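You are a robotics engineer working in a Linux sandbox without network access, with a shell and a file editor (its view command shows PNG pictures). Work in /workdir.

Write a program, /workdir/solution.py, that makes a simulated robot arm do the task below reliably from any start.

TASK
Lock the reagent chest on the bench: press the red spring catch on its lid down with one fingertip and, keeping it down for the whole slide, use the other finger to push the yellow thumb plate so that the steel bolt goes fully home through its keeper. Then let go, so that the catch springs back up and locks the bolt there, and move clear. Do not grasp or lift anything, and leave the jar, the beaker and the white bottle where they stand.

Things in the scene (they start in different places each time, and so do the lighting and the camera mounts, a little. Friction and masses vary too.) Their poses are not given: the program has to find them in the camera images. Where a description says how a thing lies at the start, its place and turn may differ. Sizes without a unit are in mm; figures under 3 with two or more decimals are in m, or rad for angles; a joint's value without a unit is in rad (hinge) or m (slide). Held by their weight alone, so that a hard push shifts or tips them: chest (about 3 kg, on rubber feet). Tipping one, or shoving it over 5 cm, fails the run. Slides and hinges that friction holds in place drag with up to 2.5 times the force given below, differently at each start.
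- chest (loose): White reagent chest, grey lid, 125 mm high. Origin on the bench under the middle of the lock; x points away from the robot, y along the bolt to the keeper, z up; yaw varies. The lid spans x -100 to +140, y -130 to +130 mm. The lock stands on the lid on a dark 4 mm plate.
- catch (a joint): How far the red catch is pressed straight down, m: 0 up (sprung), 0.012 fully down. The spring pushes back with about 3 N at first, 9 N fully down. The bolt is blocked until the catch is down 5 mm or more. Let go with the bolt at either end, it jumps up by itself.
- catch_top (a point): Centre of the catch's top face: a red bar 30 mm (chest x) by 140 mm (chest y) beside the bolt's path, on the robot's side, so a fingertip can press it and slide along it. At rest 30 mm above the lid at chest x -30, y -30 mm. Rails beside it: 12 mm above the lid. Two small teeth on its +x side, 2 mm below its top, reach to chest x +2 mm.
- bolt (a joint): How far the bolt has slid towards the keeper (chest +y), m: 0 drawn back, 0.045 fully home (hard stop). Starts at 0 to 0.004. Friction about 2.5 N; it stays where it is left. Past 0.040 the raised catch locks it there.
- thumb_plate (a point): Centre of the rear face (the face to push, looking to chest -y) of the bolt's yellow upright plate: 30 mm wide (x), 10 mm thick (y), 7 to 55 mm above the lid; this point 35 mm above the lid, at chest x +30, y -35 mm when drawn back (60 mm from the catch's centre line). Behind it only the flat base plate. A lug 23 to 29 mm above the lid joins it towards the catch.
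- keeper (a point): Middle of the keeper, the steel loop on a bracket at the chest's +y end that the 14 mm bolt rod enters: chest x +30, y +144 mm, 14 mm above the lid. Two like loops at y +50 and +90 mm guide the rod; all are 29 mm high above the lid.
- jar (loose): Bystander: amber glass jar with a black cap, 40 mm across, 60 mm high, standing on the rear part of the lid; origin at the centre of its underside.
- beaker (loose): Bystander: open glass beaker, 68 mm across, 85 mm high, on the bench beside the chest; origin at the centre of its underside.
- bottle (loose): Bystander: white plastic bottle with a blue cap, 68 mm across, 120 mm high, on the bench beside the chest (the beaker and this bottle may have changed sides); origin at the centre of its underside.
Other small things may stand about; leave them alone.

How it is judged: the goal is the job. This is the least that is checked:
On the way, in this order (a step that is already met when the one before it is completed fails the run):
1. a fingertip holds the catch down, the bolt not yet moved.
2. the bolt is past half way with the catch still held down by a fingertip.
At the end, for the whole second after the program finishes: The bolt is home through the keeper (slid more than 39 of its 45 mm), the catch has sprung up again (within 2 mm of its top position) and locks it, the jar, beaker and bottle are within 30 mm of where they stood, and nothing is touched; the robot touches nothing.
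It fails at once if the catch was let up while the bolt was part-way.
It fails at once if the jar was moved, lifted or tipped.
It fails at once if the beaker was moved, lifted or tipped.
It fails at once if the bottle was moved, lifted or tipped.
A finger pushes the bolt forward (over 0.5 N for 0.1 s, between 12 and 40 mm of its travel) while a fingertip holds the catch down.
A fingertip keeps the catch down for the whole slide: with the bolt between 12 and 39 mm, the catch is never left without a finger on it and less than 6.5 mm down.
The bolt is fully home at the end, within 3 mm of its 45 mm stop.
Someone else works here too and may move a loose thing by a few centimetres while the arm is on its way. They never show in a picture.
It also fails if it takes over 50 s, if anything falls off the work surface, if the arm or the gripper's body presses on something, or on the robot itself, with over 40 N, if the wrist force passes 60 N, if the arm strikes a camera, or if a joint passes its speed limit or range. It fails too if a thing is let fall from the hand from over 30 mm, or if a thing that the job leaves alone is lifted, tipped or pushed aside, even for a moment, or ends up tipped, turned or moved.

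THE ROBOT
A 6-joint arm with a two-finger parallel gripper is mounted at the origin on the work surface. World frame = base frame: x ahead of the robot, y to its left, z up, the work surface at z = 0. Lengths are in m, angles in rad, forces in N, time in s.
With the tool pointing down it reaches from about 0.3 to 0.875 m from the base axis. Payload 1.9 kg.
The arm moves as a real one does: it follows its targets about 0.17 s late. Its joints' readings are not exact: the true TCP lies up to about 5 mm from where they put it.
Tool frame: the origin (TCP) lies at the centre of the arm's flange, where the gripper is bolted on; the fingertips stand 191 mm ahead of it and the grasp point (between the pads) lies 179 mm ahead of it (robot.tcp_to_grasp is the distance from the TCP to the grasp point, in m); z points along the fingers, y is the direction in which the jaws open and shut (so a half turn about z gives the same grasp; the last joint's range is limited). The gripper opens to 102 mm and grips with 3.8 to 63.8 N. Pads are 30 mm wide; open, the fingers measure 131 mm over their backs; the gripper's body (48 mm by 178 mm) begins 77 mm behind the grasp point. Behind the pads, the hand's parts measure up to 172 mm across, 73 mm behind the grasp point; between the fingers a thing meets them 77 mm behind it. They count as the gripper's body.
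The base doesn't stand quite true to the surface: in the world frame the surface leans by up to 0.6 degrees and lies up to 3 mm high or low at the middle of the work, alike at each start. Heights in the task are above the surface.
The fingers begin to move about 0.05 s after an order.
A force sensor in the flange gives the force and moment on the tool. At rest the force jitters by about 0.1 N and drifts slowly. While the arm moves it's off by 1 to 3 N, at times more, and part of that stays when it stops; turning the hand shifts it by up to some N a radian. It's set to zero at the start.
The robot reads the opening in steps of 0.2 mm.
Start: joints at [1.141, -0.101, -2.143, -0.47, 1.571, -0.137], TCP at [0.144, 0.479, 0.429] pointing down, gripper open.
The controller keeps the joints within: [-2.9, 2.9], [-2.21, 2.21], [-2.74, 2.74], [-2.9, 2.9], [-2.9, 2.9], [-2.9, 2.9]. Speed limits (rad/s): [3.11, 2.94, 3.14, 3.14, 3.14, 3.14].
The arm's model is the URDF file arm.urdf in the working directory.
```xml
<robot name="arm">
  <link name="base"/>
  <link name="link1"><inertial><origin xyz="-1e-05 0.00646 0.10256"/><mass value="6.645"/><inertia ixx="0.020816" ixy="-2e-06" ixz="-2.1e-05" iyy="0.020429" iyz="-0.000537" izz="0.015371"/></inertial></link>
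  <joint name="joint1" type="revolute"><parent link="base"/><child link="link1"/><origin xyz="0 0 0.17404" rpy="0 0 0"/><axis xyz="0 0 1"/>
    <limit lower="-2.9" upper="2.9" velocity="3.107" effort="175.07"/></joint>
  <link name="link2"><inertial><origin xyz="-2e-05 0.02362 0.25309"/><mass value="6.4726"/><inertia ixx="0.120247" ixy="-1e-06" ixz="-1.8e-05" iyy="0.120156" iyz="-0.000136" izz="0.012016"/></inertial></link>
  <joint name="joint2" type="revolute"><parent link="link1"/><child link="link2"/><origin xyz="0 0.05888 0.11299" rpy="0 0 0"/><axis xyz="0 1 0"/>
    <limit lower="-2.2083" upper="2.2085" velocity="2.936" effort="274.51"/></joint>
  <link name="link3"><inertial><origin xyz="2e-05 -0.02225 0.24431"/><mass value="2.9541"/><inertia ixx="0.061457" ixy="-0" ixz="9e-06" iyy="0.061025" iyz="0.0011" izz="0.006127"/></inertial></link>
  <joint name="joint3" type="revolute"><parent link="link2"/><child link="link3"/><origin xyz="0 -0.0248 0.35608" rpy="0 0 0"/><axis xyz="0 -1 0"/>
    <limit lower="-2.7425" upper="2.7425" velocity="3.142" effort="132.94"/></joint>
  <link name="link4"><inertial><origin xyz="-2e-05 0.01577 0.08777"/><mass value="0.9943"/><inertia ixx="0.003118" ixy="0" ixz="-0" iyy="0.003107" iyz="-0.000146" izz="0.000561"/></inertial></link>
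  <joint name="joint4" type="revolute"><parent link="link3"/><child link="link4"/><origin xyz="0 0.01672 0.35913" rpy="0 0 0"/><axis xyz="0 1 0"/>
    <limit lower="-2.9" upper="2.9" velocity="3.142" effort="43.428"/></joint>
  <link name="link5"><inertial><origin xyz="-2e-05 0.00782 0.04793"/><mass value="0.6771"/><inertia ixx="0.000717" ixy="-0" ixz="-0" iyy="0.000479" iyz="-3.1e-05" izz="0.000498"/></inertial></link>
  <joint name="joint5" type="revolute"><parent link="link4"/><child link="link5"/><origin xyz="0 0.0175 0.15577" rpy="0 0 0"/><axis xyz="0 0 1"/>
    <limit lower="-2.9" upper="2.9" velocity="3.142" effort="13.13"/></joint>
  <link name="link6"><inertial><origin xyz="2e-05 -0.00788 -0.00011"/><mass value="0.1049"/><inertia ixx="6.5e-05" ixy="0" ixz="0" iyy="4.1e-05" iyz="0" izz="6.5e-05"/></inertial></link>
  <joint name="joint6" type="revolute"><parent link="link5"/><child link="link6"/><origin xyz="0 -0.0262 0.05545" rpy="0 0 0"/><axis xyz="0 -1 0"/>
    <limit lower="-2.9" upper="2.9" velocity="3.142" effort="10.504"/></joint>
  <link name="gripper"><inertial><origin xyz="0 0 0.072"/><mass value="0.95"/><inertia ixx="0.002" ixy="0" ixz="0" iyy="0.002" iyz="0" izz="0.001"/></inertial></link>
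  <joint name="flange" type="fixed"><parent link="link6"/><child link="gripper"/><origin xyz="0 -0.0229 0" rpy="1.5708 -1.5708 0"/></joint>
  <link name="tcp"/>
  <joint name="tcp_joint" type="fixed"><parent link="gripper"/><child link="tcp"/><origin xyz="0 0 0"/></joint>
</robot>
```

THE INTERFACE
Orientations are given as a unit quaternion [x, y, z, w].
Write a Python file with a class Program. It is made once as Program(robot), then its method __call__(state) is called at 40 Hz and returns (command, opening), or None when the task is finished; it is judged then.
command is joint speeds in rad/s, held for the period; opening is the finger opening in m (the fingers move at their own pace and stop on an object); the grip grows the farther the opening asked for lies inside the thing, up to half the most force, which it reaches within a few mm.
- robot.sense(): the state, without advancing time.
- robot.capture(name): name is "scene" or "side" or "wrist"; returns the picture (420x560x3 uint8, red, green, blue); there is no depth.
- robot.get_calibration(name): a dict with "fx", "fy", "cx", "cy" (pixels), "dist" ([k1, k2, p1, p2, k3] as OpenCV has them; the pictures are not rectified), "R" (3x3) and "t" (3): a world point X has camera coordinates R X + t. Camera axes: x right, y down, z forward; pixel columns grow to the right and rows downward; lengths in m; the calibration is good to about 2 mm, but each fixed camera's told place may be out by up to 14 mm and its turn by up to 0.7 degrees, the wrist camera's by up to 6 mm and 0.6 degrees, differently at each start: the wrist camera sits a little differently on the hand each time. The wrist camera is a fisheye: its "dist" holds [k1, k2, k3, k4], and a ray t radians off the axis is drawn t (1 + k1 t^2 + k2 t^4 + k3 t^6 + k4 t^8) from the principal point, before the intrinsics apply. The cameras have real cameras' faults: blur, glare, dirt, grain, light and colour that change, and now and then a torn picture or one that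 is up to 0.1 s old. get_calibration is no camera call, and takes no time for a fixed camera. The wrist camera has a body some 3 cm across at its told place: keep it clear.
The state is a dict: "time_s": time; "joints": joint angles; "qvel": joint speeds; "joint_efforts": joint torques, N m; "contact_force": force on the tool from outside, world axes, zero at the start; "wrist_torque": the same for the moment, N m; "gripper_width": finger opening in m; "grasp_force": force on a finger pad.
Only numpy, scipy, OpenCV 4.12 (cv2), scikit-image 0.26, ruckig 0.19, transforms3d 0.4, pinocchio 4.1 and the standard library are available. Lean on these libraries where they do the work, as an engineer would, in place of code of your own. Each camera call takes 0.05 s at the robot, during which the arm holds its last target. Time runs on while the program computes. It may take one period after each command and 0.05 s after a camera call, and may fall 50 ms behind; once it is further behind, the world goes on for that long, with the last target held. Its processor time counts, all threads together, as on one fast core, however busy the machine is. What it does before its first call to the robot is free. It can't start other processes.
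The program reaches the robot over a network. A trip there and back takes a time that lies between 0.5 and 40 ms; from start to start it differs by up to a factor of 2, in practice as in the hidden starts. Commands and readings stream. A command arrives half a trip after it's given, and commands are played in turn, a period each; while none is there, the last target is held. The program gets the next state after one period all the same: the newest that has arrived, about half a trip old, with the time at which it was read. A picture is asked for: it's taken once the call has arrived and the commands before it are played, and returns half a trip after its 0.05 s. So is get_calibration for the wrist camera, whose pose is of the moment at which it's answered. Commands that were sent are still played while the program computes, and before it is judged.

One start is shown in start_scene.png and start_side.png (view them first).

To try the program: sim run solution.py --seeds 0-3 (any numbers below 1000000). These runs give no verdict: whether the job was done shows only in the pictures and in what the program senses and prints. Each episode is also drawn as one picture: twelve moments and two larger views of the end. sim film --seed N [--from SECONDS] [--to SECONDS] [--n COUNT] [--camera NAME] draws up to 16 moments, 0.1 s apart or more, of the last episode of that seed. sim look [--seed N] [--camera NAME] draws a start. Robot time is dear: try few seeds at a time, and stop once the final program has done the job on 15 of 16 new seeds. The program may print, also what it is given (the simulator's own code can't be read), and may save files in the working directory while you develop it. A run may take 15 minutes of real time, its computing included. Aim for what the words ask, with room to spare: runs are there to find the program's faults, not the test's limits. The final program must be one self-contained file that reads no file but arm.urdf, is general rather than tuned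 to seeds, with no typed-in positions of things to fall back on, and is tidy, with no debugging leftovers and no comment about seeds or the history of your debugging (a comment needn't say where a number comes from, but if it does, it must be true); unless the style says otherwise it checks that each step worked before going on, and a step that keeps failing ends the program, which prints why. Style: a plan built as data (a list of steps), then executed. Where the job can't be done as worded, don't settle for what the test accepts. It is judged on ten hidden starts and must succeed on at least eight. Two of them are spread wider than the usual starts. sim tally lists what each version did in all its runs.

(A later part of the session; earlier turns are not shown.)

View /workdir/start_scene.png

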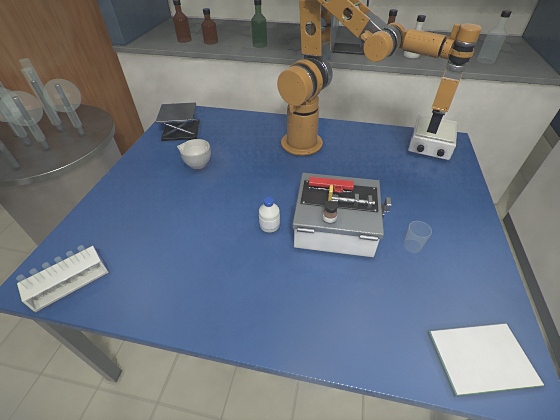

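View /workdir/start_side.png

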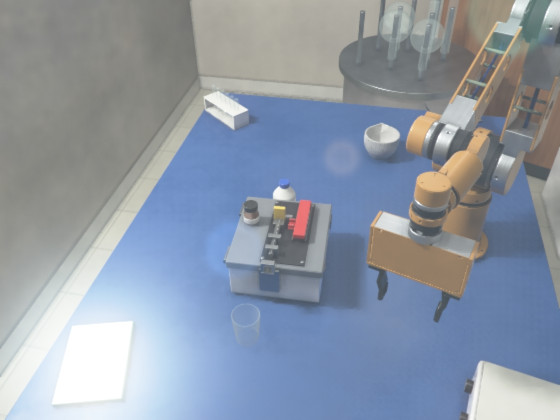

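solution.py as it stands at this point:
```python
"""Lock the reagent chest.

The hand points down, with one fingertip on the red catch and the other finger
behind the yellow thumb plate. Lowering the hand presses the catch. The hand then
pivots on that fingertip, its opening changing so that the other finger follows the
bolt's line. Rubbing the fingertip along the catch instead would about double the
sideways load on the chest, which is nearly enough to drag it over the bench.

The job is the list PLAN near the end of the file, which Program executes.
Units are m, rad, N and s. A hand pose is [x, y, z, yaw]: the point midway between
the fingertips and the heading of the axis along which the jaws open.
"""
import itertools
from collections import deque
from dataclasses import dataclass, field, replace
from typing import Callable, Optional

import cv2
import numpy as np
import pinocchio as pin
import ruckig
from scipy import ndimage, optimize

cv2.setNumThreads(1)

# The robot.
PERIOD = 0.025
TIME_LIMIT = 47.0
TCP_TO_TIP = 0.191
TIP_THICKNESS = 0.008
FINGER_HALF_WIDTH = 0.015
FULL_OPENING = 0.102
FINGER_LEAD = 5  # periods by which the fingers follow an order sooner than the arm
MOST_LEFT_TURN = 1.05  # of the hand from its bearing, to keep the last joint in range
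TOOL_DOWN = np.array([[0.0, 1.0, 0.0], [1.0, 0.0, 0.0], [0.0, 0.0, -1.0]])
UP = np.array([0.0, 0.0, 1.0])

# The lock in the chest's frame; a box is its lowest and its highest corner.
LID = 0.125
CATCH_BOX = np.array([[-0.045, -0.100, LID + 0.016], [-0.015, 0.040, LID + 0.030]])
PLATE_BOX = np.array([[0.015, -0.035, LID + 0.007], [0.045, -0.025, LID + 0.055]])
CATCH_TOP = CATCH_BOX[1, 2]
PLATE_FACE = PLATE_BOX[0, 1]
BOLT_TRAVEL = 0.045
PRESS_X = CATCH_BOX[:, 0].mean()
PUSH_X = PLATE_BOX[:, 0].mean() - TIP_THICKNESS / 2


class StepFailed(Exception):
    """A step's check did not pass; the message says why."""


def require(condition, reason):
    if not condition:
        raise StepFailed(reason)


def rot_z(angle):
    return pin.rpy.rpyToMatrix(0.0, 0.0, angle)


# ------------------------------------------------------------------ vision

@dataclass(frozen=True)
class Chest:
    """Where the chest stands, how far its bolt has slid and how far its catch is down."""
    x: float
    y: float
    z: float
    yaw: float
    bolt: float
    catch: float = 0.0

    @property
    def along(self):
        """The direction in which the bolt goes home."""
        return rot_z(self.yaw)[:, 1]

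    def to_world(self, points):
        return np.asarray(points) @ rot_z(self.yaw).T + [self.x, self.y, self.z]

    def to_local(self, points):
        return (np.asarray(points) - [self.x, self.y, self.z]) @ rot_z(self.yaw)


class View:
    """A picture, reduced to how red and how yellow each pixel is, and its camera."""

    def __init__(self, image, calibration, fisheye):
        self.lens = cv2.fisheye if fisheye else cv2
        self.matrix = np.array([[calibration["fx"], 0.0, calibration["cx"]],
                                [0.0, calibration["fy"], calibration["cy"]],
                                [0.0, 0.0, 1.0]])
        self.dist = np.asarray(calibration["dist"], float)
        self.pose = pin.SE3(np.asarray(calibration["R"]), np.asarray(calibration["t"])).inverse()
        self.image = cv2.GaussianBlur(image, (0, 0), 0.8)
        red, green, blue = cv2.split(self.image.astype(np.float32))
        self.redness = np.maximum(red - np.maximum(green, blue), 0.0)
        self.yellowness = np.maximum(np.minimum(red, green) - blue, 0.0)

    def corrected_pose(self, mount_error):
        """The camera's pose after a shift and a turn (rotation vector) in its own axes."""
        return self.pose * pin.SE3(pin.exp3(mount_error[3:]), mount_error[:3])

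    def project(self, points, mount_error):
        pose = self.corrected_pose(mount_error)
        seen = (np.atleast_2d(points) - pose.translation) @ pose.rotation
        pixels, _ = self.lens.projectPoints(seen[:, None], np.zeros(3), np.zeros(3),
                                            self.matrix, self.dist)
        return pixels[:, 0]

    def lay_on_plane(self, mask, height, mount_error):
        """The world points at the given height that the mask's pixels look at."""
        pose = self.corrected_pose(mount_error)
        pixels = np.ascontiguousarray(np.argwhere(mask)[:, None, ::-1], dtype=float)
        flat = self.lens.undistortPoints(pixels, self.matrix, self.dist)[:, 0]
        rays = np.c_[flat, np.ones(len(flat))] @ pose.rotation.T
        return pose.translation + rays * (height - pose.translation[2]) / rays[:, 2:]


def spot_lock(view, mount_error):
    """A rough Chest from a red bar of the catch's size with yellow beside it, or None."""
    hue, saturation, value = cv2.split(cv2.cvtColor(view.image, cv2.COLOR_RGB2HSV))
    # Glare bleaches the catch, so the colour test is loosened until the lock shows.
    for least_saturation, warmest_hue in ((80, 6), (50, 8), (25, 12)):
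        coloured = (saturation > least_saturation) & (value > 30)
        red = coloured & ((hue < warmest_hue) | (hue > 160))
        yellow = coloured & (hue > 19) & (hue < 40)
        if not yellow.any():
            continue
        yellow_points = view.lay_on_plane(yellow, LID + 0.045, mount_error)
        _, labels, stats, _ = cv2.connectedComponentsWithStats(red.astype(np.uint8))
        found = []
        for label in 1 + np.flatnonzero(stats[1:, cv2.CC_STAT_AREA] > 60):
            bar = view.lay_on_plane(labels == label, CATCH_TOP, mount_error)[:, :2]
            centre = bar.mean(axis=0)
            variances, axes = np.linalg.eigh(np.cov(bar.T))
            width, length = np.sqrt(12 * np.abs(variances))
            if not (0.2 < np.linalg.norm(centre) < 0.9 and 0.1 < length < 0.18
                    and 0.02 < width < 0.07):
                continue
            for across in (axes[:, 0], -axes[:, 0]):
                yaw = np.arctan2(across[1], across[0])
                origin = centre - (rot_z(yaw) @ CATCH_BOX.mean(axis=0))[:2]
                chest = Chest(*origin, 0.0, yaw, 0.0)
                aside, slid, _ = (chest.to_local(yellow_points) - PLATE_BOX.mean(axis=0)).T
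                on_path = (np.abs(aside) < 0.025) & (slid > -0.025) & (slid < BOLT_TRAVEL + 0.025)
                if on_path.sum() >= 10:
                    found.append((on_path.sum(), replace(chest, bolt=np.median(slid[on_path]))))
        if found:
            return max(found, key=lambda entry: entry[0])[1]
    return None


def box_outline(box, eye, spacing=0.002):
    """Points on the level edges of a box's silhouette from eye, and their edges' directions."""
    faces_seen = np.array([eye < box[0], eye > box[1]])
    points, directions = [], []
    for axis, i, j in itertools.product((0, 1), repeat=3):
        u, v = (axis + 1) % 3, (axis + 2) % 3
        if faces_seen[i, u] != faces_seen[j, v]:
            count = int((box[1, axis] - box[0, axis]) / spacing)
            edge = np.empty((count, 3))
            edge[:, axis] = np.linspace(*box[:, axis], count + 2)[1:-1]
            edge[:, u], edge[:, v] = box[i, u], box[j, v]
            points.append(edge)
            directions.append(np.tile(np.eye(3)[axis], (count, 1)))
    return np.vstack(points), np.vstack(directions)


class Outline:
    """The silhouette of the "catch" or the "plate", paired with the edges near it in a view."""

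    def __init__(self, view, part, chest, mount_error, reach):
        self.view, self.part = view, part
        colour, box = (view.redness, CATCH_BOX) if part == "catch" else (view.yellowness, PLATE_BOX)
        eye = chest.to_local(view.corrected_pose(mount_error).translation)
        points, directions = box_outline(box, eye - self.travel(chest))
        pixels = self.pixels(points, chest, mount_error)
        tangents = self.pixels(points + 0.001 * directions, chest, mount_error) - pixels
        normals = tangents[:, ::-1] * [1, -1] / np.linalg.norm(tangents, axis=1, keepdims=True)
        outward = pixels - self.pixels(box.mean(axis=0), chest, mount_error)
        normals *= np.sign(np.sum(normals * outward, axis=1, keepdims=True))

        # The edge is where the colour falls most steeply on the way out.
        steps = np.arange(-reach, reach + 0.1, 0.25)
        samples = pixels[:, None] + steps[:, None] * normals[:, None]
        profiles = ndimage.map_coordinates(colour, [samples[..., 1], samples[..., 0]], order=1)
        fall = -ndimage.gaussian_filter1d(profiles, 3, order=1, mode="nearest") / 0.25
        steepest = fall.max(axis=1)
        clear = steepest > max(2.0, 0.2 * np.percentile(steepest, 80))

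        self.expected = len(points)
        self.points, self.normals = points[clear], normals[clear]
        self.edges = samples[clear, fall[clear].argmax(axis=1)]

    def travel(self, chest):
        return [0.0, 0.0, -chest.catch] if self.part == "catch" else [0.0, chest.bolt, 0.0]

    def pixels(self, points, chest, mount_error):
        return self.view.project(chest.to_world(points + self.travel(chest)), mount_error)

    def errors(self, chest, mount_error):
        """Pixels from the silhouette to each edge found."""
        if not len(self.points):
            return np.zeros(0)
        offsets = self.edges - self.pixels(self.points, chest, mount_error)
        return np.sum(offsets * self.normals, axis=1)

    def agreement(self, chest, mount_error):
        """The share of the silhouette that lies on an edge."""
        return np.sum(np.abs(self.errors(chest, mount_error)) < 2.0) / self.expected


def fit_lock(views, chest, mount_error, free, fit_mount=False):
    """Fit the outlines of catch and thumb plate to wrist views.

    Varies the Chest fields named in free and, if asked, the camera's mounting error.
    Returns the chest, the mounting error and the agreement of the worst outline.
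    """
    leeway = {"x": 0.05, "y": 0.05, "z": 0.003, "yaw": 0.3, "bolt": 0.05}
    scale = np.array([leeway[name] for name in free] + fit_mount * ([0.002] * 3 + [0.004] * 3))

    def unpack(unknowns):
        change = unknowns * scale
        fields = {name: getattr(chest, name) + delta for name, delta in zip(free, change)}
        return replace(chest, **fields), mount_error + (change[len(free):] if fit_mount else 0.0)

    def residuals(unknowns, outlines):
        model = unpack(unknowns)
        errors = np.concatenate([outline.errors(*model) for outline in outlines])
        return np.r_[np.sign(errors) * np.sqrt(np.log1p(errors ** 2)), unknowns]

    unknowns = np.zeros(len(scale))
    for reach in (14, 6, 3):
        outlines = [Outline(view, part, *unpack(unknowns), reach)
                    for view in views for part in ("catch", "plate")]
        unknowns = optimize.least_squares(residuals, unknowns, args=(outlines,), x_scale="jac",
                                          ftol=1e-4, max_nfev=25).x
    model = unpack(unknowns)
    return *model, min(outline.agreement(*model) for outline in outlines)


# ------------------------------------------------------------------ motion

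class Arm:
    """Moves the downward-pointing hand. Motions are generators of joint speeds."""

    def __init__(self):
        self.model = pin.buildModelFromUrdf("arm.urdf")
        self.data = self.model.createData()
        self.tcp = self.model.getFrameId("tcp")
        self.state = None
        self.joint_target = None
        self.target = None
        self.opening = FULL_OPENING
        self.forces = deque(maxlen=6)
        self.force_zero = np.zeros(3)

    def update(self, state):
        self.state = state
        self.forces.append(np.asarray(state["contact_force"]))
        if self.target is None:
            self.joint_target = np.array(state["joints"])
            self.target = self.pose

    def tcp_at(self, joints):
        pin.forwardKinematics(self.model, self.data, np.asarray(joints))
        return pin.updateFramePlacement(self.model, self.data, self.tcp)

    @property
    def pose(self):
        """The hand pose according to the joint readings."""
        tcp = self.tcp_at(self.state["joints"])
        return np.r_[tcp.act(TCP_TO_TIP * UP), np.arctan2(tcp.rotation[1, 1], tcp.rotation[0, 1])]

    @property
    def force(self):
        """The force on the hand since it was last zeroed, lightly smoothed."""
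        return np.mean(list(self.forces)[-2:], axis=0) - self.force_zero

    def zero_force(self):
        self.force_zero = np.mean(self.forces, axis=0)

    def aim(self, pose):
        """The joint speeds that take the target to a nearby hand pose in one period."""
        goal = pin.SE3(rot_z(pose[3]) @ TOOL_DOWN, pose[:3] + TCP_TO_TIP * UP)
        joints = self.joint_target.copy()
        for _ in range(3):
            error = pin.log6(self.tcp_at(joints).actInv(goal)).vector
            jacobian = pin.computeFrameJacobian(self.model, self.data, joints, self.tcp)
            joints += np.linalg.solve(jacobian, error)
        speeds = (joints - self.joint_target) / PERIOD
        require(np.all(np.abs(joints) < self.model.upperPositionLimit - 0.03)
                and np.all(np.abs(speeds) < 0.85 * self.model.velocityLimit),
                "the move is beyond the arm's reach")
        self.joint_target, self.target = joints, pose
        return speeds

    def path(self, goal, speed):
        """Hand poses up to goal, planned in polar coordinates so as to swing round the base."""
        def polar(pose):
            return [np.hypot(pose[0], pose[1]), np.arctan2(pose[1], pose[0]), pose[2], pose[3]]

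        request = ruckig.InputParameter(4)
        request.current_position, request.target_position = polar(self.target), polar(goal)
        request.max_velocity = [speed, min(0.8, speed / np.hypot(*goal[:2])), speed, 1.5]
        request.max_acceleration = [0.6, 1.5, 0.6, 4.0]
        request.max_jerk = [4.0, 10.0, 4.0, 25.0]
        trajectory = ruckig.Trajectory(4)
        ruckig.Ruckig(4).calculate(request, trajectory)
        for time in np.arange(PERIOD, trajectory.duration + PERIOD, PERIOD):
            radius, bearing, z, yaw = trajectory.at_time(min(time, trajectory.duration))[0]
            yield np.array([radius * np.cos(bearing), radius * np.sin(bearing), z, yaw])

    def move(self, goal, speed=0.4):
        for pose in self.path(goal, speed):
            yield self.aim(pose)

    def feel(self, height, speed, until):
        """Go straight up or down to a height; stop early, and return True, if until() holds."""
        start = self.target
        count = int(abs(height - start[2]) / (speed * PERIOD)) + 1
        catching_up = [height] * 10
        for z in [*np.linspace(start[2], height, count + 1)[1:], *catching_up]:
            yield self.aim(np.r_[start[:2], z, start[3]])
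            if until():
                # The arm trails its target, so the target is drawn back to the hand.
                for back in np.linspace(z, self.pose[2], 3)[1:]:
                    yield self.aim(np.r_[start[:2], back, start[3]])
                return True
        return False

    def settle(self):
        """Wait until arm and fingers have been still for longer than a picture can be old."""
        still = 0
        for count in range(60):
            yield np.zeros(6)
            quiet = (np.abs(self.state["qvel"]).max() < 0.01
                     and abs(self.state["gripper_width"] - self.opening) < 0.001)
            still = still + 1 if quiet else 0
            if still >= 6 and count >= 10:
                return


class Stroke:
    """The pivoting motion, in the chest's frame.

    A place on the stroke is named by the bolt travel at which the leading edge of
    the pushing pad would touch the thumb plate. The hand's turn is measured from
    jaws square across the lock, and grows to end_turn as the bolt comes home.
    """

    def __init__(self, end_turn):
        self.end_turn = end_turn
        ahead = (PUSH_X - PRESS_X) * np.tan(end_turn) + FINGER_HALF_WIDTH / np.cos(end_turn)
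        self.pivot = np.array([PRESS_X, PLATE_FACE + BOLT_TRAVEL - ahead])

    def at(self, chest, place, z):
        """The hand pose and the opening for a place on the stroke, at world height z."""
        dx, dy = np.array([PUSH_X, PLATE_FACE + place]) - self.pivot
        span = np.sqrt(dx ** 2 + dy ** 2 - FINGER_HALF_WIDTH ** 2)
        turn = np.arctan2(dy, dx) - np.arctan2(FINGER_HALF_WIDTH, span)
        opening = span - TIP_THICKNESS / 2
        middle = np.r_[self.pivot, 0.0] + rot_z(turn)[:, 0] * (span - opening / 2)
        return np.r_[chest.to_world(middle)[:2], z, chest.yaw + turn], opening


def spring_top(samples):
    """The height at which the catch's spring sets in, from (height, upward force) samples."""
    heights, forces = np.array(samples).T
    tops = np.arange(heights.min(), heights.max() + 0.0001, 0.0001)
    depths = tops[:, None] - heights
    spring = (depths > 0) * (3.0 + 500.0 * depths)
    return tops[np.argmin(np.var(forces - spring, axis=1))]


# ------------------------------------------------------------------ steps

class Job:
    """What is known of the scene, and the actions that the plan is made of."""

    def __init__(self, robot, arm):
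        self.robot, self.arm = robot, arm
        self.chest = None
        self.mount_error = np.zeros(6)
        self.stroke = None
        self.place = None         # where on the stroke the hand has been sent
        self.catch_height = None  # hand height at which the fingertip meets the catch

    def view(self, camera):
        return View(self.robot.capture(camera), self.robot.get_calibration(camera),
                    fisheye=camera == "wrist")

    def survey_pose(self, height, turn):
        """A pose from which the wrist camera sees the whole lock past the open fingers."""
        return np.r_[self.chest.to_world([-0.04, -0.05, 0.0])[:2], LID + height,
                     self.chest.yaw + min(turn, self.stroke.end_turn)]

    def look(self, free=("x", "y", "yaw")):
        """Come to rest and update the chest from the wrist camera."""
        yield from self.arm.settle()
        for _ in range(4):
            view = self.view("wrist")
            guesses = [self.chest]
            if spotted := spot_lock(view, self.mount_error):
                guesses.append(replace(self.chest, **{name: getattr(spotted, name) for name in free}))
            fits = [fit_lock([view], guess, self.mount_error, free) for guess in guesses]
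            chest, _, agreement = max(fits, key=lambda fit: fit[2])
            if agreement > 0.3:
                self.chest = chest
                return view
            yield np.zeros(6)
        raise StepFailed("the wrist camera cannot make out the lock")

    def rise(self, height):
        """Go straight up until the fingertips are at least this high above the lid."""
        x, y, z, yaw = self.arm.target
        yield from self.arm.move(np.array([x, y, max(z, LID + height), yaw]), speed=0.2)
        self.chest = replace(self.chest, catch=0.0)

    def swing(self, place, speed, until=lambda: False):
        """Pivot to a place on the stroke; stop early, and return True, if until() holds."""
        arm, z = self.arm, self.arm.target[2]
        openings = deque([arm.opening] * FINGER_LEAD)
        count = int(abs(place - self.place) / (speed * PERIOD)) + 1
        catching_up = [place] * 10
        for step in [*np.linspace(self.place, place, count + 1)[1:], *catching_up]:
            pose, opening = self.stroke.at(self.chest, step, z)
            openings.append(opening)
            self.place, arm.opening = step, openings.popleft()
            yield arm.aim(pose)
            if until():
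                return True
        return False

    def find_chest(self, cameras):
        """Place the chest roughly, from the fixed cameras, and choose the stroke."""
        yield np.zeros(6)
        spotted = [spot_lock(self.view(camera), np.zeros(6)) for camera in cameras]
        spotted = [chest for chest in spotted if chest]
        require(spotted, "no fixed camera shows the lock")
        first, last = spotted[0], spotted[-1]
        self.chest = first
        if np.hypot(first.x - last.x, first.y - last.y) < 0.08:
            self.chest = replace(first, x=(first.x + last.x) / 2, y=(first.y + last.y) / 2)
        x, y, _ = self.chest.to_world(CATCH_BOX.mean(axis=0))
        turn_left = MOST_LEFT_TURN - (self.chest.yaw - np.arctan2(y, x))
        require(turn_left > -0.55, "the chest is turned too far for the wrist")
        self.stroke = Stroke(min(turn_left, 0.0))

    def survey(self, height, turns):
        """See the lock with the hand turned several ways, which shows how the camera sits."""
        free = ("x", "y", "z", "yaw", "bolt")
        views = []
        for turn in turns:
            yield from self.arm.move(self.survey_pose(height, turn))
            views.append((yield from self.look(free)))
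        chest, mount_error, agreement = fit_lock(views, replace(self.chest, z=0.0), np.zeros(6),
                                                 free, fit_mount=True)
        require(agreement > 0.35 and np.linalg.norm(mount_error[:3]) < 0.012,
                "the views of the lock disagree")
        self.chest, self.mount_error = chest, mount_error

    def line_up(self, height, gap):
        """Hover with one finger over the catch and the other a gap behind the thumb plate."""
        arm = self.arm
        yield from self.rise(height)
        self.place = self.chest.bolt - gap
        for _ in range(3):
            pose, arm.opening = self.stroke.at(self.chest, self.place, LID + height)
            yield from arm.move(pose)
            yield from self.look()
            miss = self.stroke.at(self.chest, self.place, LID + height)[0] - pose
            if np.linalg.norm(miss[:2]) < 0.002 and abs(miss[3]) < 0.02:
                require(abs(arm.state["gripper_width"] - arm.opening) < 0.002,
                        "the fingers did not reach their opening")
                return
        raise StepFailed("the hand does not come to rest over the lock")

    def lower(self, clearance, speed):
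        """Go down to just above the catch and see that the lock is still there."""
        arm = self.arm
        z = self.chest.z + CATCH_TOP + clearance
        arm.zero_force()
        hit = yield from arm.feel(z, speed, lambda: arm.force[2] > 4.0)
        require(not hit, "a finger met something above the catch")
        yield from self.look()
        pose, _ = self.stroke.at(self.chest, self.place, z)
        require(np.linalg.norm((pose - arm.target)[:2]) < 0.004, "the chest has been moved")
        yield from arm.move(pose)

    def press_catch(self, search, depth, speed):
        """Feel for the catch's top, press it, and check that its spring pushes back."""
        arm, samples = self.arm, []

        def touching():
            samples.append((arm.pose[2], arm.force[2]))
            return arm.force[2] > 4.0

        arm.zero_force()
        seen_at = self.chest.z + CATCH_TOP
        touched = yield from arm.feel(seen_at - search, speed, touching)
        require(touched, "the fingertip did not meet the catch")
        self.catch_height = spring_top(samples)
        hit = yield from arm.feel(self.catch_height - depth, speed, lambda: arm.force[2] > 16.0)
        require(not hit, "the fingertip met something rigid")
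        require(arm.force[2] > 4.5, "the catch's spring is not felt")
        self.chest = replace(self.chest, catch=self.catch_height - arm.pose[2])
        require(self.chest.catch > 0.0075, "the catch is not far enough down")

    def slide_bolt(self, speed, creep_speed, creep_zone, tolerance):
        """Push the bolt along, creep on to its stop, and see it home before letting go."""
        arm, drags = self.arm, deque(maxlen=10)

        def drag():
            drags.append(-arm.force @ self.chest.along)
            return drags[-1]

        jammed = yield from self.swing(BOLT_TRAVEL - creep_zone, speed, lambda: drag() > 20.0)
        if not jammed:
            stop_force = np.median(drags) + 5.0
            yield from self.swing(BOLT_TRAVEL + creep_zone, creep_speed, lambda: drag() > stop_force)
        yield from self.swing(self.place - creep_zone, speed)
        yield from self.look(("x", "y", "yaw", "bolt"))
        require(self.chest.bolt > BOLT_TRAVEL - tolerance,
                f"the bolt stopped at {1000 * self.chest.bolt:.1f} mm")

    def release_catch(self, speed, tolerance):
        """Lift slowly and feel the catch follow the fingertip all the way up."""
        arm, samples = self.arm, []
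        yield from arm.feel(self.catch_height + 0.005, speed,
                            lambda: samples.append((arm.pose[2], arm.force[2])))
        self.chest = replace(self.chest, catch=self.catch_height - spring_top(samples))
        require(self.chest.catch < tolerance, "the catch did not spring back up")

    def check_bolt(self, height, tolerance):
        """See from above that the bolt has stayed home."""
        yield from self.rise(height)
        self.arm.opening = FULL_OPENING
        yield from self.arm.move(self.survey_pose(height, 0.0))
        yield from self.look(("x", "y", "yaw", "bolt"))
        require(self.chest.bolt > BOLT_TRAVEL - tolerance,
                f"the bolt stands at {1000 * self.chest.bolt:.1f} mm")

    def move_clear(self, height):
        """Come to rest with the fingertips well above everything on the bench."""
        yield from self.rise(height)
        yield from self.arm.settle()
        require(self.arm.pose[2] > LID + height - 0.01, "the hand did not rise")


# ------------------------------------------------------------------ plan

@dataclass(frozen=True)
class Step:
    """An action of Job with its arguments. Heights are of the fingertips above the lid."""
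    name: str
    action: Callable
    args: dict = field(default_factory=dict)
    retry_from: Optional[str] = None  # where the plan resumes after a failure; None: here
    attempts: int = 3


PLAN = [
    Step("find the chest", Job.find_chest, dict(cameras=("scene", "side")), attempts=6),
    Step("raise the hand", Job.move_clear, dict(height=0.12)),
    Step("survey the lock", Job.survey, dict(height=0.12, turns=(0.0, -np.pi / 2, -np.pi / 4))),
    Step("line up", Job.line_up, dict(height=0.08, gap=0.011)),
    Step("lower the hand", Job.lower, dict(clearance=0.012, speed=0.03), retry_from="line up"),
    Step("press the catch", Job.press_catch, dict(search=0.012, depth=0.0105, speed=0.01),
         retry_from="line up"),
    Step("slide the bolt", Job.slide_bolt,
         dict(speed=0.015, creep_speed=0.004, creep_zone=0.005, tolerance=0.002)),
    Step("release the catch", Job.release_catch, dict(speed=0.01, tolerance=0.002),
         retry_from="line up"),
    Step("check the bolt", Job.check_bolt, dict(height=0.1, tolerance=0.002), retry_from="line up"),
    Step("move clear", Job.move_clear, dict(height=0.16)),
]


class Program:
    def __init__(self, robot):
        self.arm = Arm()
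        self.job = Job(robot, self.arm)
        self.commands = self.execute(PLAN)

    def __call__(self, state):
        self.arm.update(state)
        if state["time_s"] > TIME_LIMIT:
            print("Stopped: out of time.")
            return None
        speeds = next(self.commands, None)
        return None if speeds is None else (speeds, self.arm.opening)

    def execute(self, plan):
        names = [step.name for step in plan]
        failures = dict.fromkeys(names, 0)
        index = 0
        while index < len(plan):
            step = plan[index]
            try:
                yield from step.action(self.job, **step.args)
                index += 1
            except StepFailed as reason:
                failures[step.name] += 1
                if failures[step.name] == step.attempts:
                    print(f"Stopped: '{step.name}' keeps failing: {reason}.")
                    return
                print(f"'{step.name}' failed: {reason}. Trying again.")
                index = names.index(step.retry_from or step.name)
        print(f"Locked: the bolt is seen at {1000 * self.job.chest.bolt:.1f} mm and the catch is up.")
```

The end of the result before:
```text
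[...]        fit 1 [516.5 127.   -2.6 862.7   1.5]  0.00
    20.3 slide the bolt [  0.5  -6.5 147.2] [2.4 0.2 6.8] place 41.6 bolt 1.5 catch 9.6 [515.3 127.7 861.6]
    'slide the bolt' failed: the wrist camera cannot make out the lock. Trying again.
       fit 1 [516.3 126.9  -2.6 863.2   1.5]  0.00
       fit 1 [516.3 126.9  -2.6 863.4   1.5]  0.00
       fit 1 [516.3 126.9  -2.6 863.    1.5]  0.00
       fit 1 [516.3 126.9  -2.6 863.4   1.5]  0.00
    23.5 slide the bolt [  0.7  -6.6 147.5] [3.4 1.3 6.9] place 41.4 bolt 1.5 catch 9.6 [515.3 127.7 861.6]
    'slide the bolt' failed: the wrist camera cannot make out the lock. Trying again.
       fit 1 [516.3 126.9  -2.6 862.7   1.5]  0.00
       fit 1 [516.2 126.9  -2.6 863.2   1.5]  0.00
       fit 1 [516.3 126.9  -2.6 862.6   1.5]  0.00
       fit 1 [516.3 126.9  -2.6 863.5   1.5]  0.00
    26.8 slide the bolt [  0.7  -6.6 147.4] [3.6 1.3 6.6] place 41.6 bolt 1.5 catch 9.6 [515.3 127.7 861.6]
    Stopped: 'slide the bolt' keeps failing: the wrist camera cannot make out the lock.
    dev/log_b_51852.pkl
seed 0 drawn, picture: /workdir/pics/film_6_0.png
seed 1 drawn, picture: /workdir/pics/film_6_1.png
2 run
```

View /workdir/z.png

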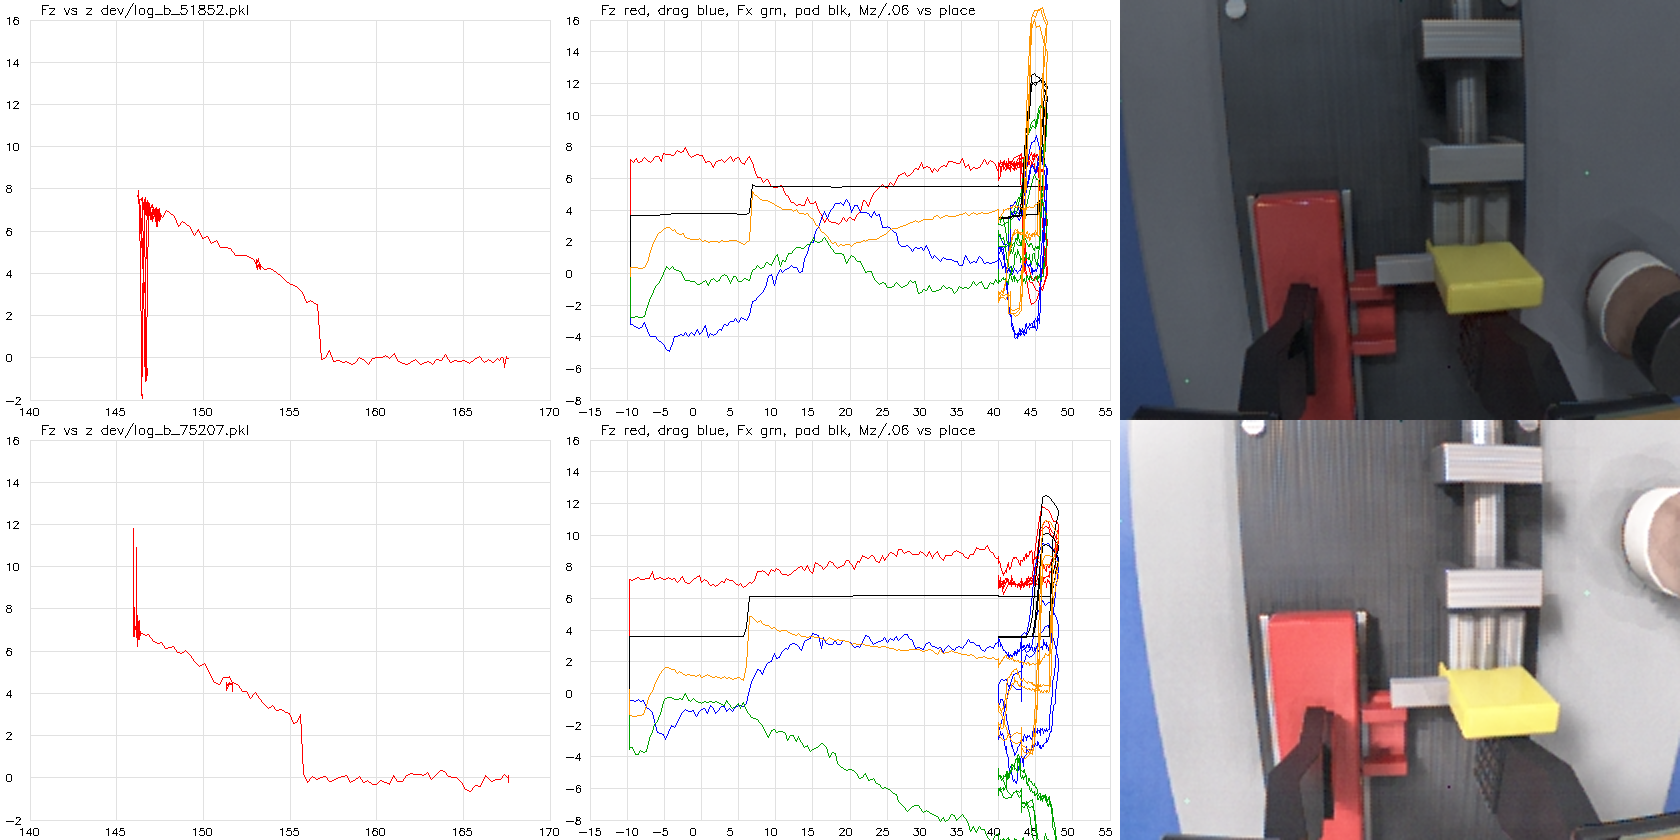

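```bash
cd /workdir; python3 - <<'E'
s=open('solution.py').read()
def rep(a,b):
    global s
    assert s.count(a)==1,a
    s=s.replace(a,b)
def between(a,b,new):
    global s
    i=s.index(a); j=s.index(b,i); s=s[:i]+new+s[j:]
between("    def slide_bolt","    def release_catch",'''    def slide_bolt(self, speed, creep_speed, creep_zone, stop_force, tolerance):
        """Push the bolt along, creep on to its stop, and see it home before letting go."""
        def blocked():
            require(self.arm.finger_load > self.catch_load / 2, "the fingertip has lost the catch")
            return self.arm.finger_load - self.catch_load > stop_force

        yield from self.swing(BOLT_TRAVEL - creep_zone, speed, blocked)
        yield from self.swing(BOLT_TRAVEL + creep_zone, creep_speed, blocked)
        self.chest = replace(self.chest, bolt=min(self.place, BOLT_TRAVEL))
        yield from self.swing(self.place - creep_zone, speed)
        yield from self.look(("x", "y", "yaw", "bolt"))
        require(self.chest.bolt > BOLT_TRAVEL - tolerance,
                f"the bolt stopped at {1000 * self.chest.bolt:.1f} mm")

''')
rep('''    def zero_force(self):''','''    @property
    def finger_load(self):
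        """The load on both fingers together; the gripper reports their mean."""
        return 2.0 * self.state["grasp_force"]

    def zero_force(self):''')
rep('''        require(arm.force[2] > 4.5, "the catch's spring is not felt")
''','''        self.catch_load = arm.finger_load
        require(self.catch_load > 4.5, "the catch's spring is not felt")
''')
rep('''meets the catch

''','''meets the catch
        self.catch_load = None    # force of the pressed catch on the fingertip

''')
rep("dict(speed=0.015, creep_speed=0.004, creep_zone=0.005, tolerance=0.002)","dict(speed=0.015, creep_speed=0.003, creep_zone=0.006, stop_force=10.0, tolerance=0.002)")
rep("max(2.0, 0.2 * np.percentile(steepest, 80))","max(2.0, 0.04 * np.percentile(colour[::2, ::2], 99.9))")
open('solution.py','w').write(s)
E
cat > dev/t6.py <<'E'
import sys,glob,pickle,time; sys.path.insert(0,'.')
from solution import *
np.set_printoptions(precision=1,suppress=True,linewidth=200)
rows=[]
for f in sys.argv[1:]:
    L,S,E=pickle.load(open(f,'rb')); e=[e for e in E if e[0]=='fit' and e[3].any()][0]; ch0=Chest(*e[2]); me=e[3]; R=[]
    for k,kw in((3,{}),(5,{}),(6,{}),(8,dict(bolt=.045,catch=.0095)),(8,dict(catch=.0095))):
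        n,im,c,st=S[k]; v=View(im,c,True); ch,_,a=fit_lock([v],replace(ch0,**kw),me,('x','y','yaw','bolt'))
        big=cv2.resize(im,None,fx=2,fy=2,interpolation=cv2.INTER_CUBIC); A=[]
        for p in('catch','plate'):
            o=Outline(v,p,ch,me,3); A.append(o.agreement(ch,me)*100)
            for q,er in zip(o.pixels(o.points,ch,me) if len(o.points) else [],o.errors(ch,me)): cv2.circle(big,tuple((q*2+.5).astype(int)),1,(0,255,0) if abs(er)<2 else (255,0,255),-1)
        print(k,np.array(list(vars(ch).values()))*1e3,np.array(A))
        R.append(big[220:680,360:820])
    rows.append(np.hstack(R[:4]))
cv2.imwrite('z.png',np.vstack(rows)[:,:,::-1])
E
python3 dev/t6.py dev/log_b_*.pkl
```

View /workdir/z.png

```text
3 [515.1 127.9  -2.6 864.1   2.4   0. ] [ 95.3 100. ]
5 [515.1 127.9  -2.6 864.7   1.    0. ] [75.3 67.5]
6 [515.1 127.7  -2.6 862.6   1.1   0. ] [77.6 62.5]
8 [516.5 127.1  -2.6 861.3  45.7   9.5] [58.2 60. ]
8 [516.4 127.1  -2.6 863.1   1.5   9.5] [58.2  0. ]
3 [ 485.3  -28.8   -2.2 -287.2    1.5    0. ] [ 98.2 100. ]
5 [ 485.5  -28.8   -2.2 -291.2    0.6    0. ] [79.4 70. ]
6 [ 485.5  -29.1   -2.2 -292.3    0.6    0. ] [81.8 62.5]
8 [ 485.5  -30.8   -2.2 -301.3   45.8    9.5] [54.7 65. ]
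8 [ 485.5  -30.8   -2.2 -300.8    1.4    9.5] [54.7  0. ]
```

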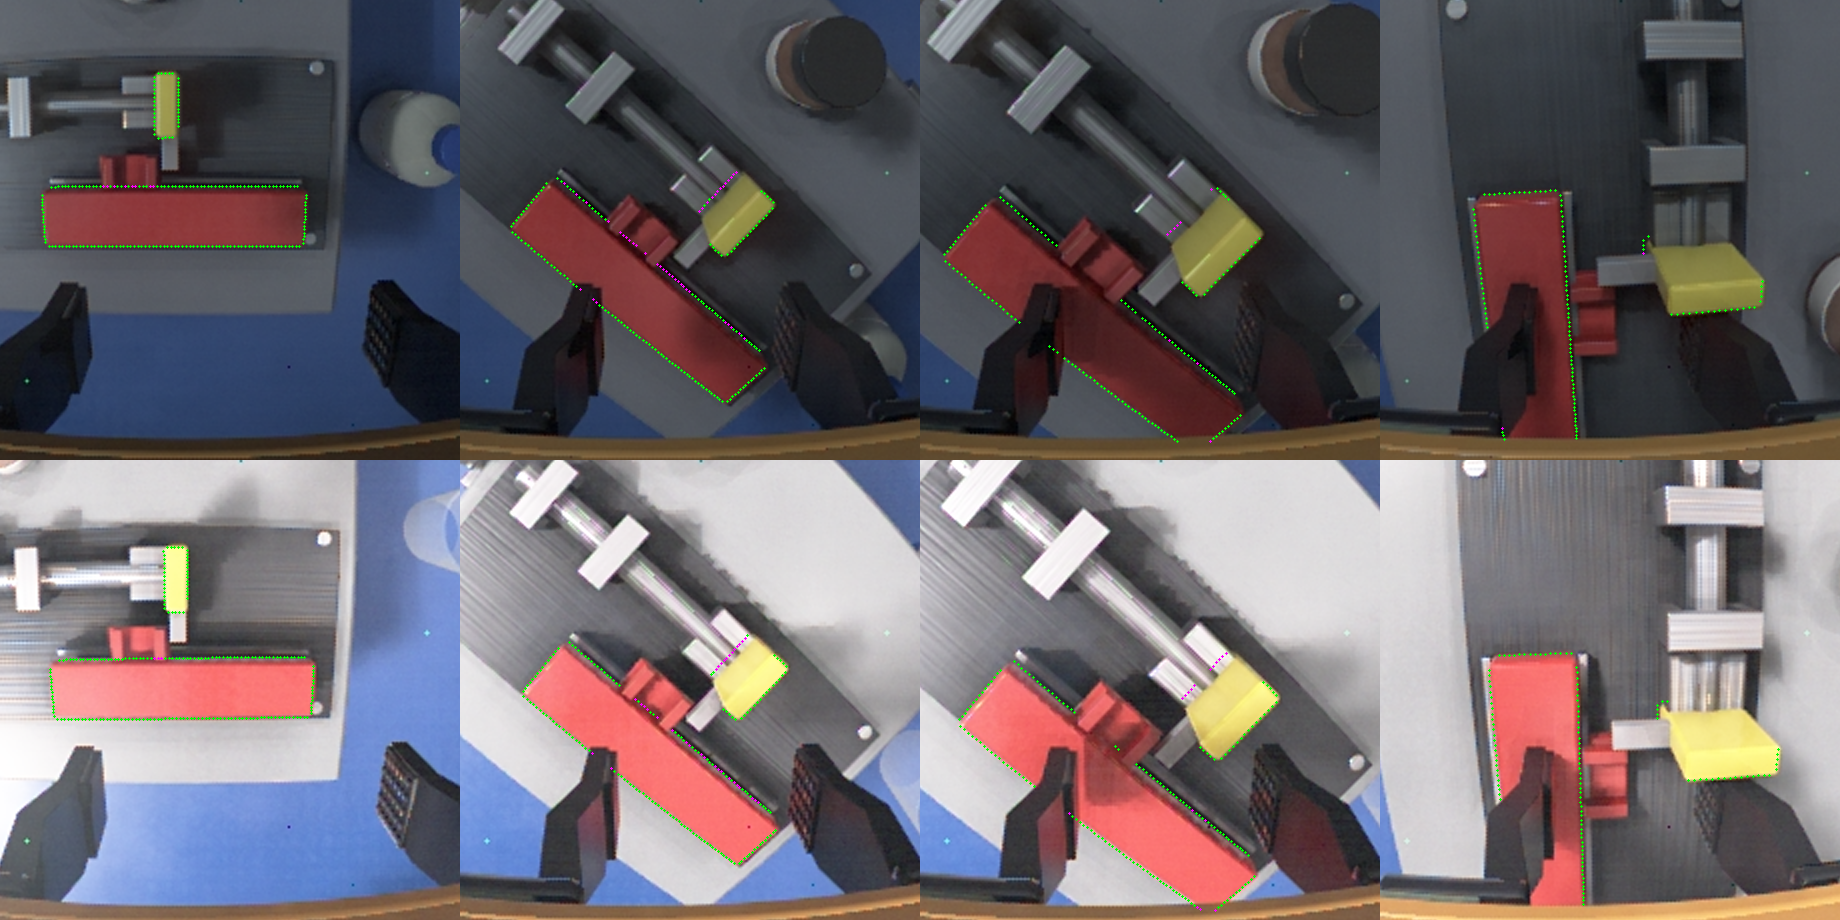

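```bash
cd /workdir; cat > dev/t7.py <<'E'
import sys,glob,pickle,time; sys.path.insert(0,'.')
from solution import *
np.set_printoptions(precision=1,suppress=True,linewidth=220)
for zc,zp in((16,7),(18,15),(20,18),(22,21),(24,24),(27,21)):
  CATCH_BOX[0,2]=LID+zc/1e3; PLATE_BOX[0,2]=LID+zp/1e3
  for f in sys.argv[1:]:
    L,S,E=pickle.load(open(f,'rb')); e=[e for e in E if e[0]=='fit' and e[3].any()][0]; ch0=Chest(*e[2]); A=[];Y=[]
    ch0,me,_=fit_lock([View(s[1],s[2],True) for s in S[2:5]],replace(ch0,z=0),np.zeros(6),('x','y','z','yaw','bolt'),True)
    for k,kw in((2,{}),(3,{}),(4,{}),(5,{}),(6,{}),(8,dict(bolt=.045,catch=.0095))):
        n,im,c,st=S[k]; v=View(im,c,True); ch,_,a=fit_lock([v],replace(ch0,**kw),me,('x','y','yaw','bolt'))
        A.append([Outline(v,p,ch,me,3).agreement(ch,me)*100 for p in('catch','plate')]);Y.append([ch.yaw-ch0.yaw,ch.bolt])
    print(zc,zp,*np.array(A).T.astype(int),*np.array(Y).T*1e3)
E
python3 dev/t7.py dev/log_b_*.pkl
```

```text
16 7 [100  96 100  72  72  57] [ 92 100 100  65  62  60] [-0.6 -1.7  1.2 -1.2 -4.3 -4.5] [ 0.7  2.4  0.9  0.9  1.2 45.7]
16 7 [ 98  98 100  79  81  54] [ 85 100 100  67  62  62] [-2.9  8.9  0.9  5.1  4.1 -5.3] [ 1.4  1.5  0.7  0.5  0.5 45.7]
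18 15 [100  97 100  78  74  55] [ 92 100 100 100  92  85] [-0.4 -2.5  1.  -0.8 -4.6 -4.6] [ 0.9  2.5  1.1  0.8  1.  45.1]
18 15 [ 98  99 100  90  80  55] [ 90 100 100 100 100  87] [-2.4  2.6  0.4  3.3  2.4 -6.1] [ 1.5  1.8  1.2  0.7  0.7 45.3]
20 18 [100 100 100  84  70  56] [ 92 100 100 100 100  92] [-0.3 -1.9  1.4 -1.6 -3.8 -3.8] [ 1.   2.4  1.3  1.1  1.1 44.8]
20 18 [ 98 100 100  91  78  55] [ 92 100 100 100 100  92] [-1.7  1.6  0.   3.3 -0.6 -6.1] [ 1.8  1.9  1.6  1.2  1.1 45.1]
22 21 [100 100 100  92  72  56] [ 95 100 100 100 100  90] [-0.1 -1.1  0.8 -1.8 -1.5 -3.6] [ 1.3  2.3  1.6  1.6  1.4 44.8]
22 21 [ 98 100 100  92  81  55] [ 90 100 100 100 100  92] [-0.7  1.1 -0.3  1.2 -8.2 -6.3] [ 2.1  1.9  1.9  1.8  2.2 45.2]
24 24 [100 100 100  95  79  57] [ 97 100 100 100 100 100] [ 0.6 -1.3  0.8  3.4  0.2 -2.2] [ 1.6  2.4  2.   1.7  1.8 44.8]
24 24 [ 98 100 100  92  81  55] [100 100 100 100 100 100] [ -0.1   1.9  -0.5   1.3 -11.6  -7.5] [ 2.3  1.9  2.1  2.2  2.9 45.3]
27 21 [100 100 100  95  83  55] [ 92 100 100 100 100  97] [-0.2 -0.5  0.6  3.   6.7 -2.2] [ 1.5  2.3  1.7  1.4  1.1 43.8]
27 21 [ 98 100 100  95  88  55] [ 90 100 100 100 100  95] [-0.7  2.7 -1.4  1.  -2.6 -8. ] [ 1.9  1.7  1.9  1.8  2.  44.3]
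```

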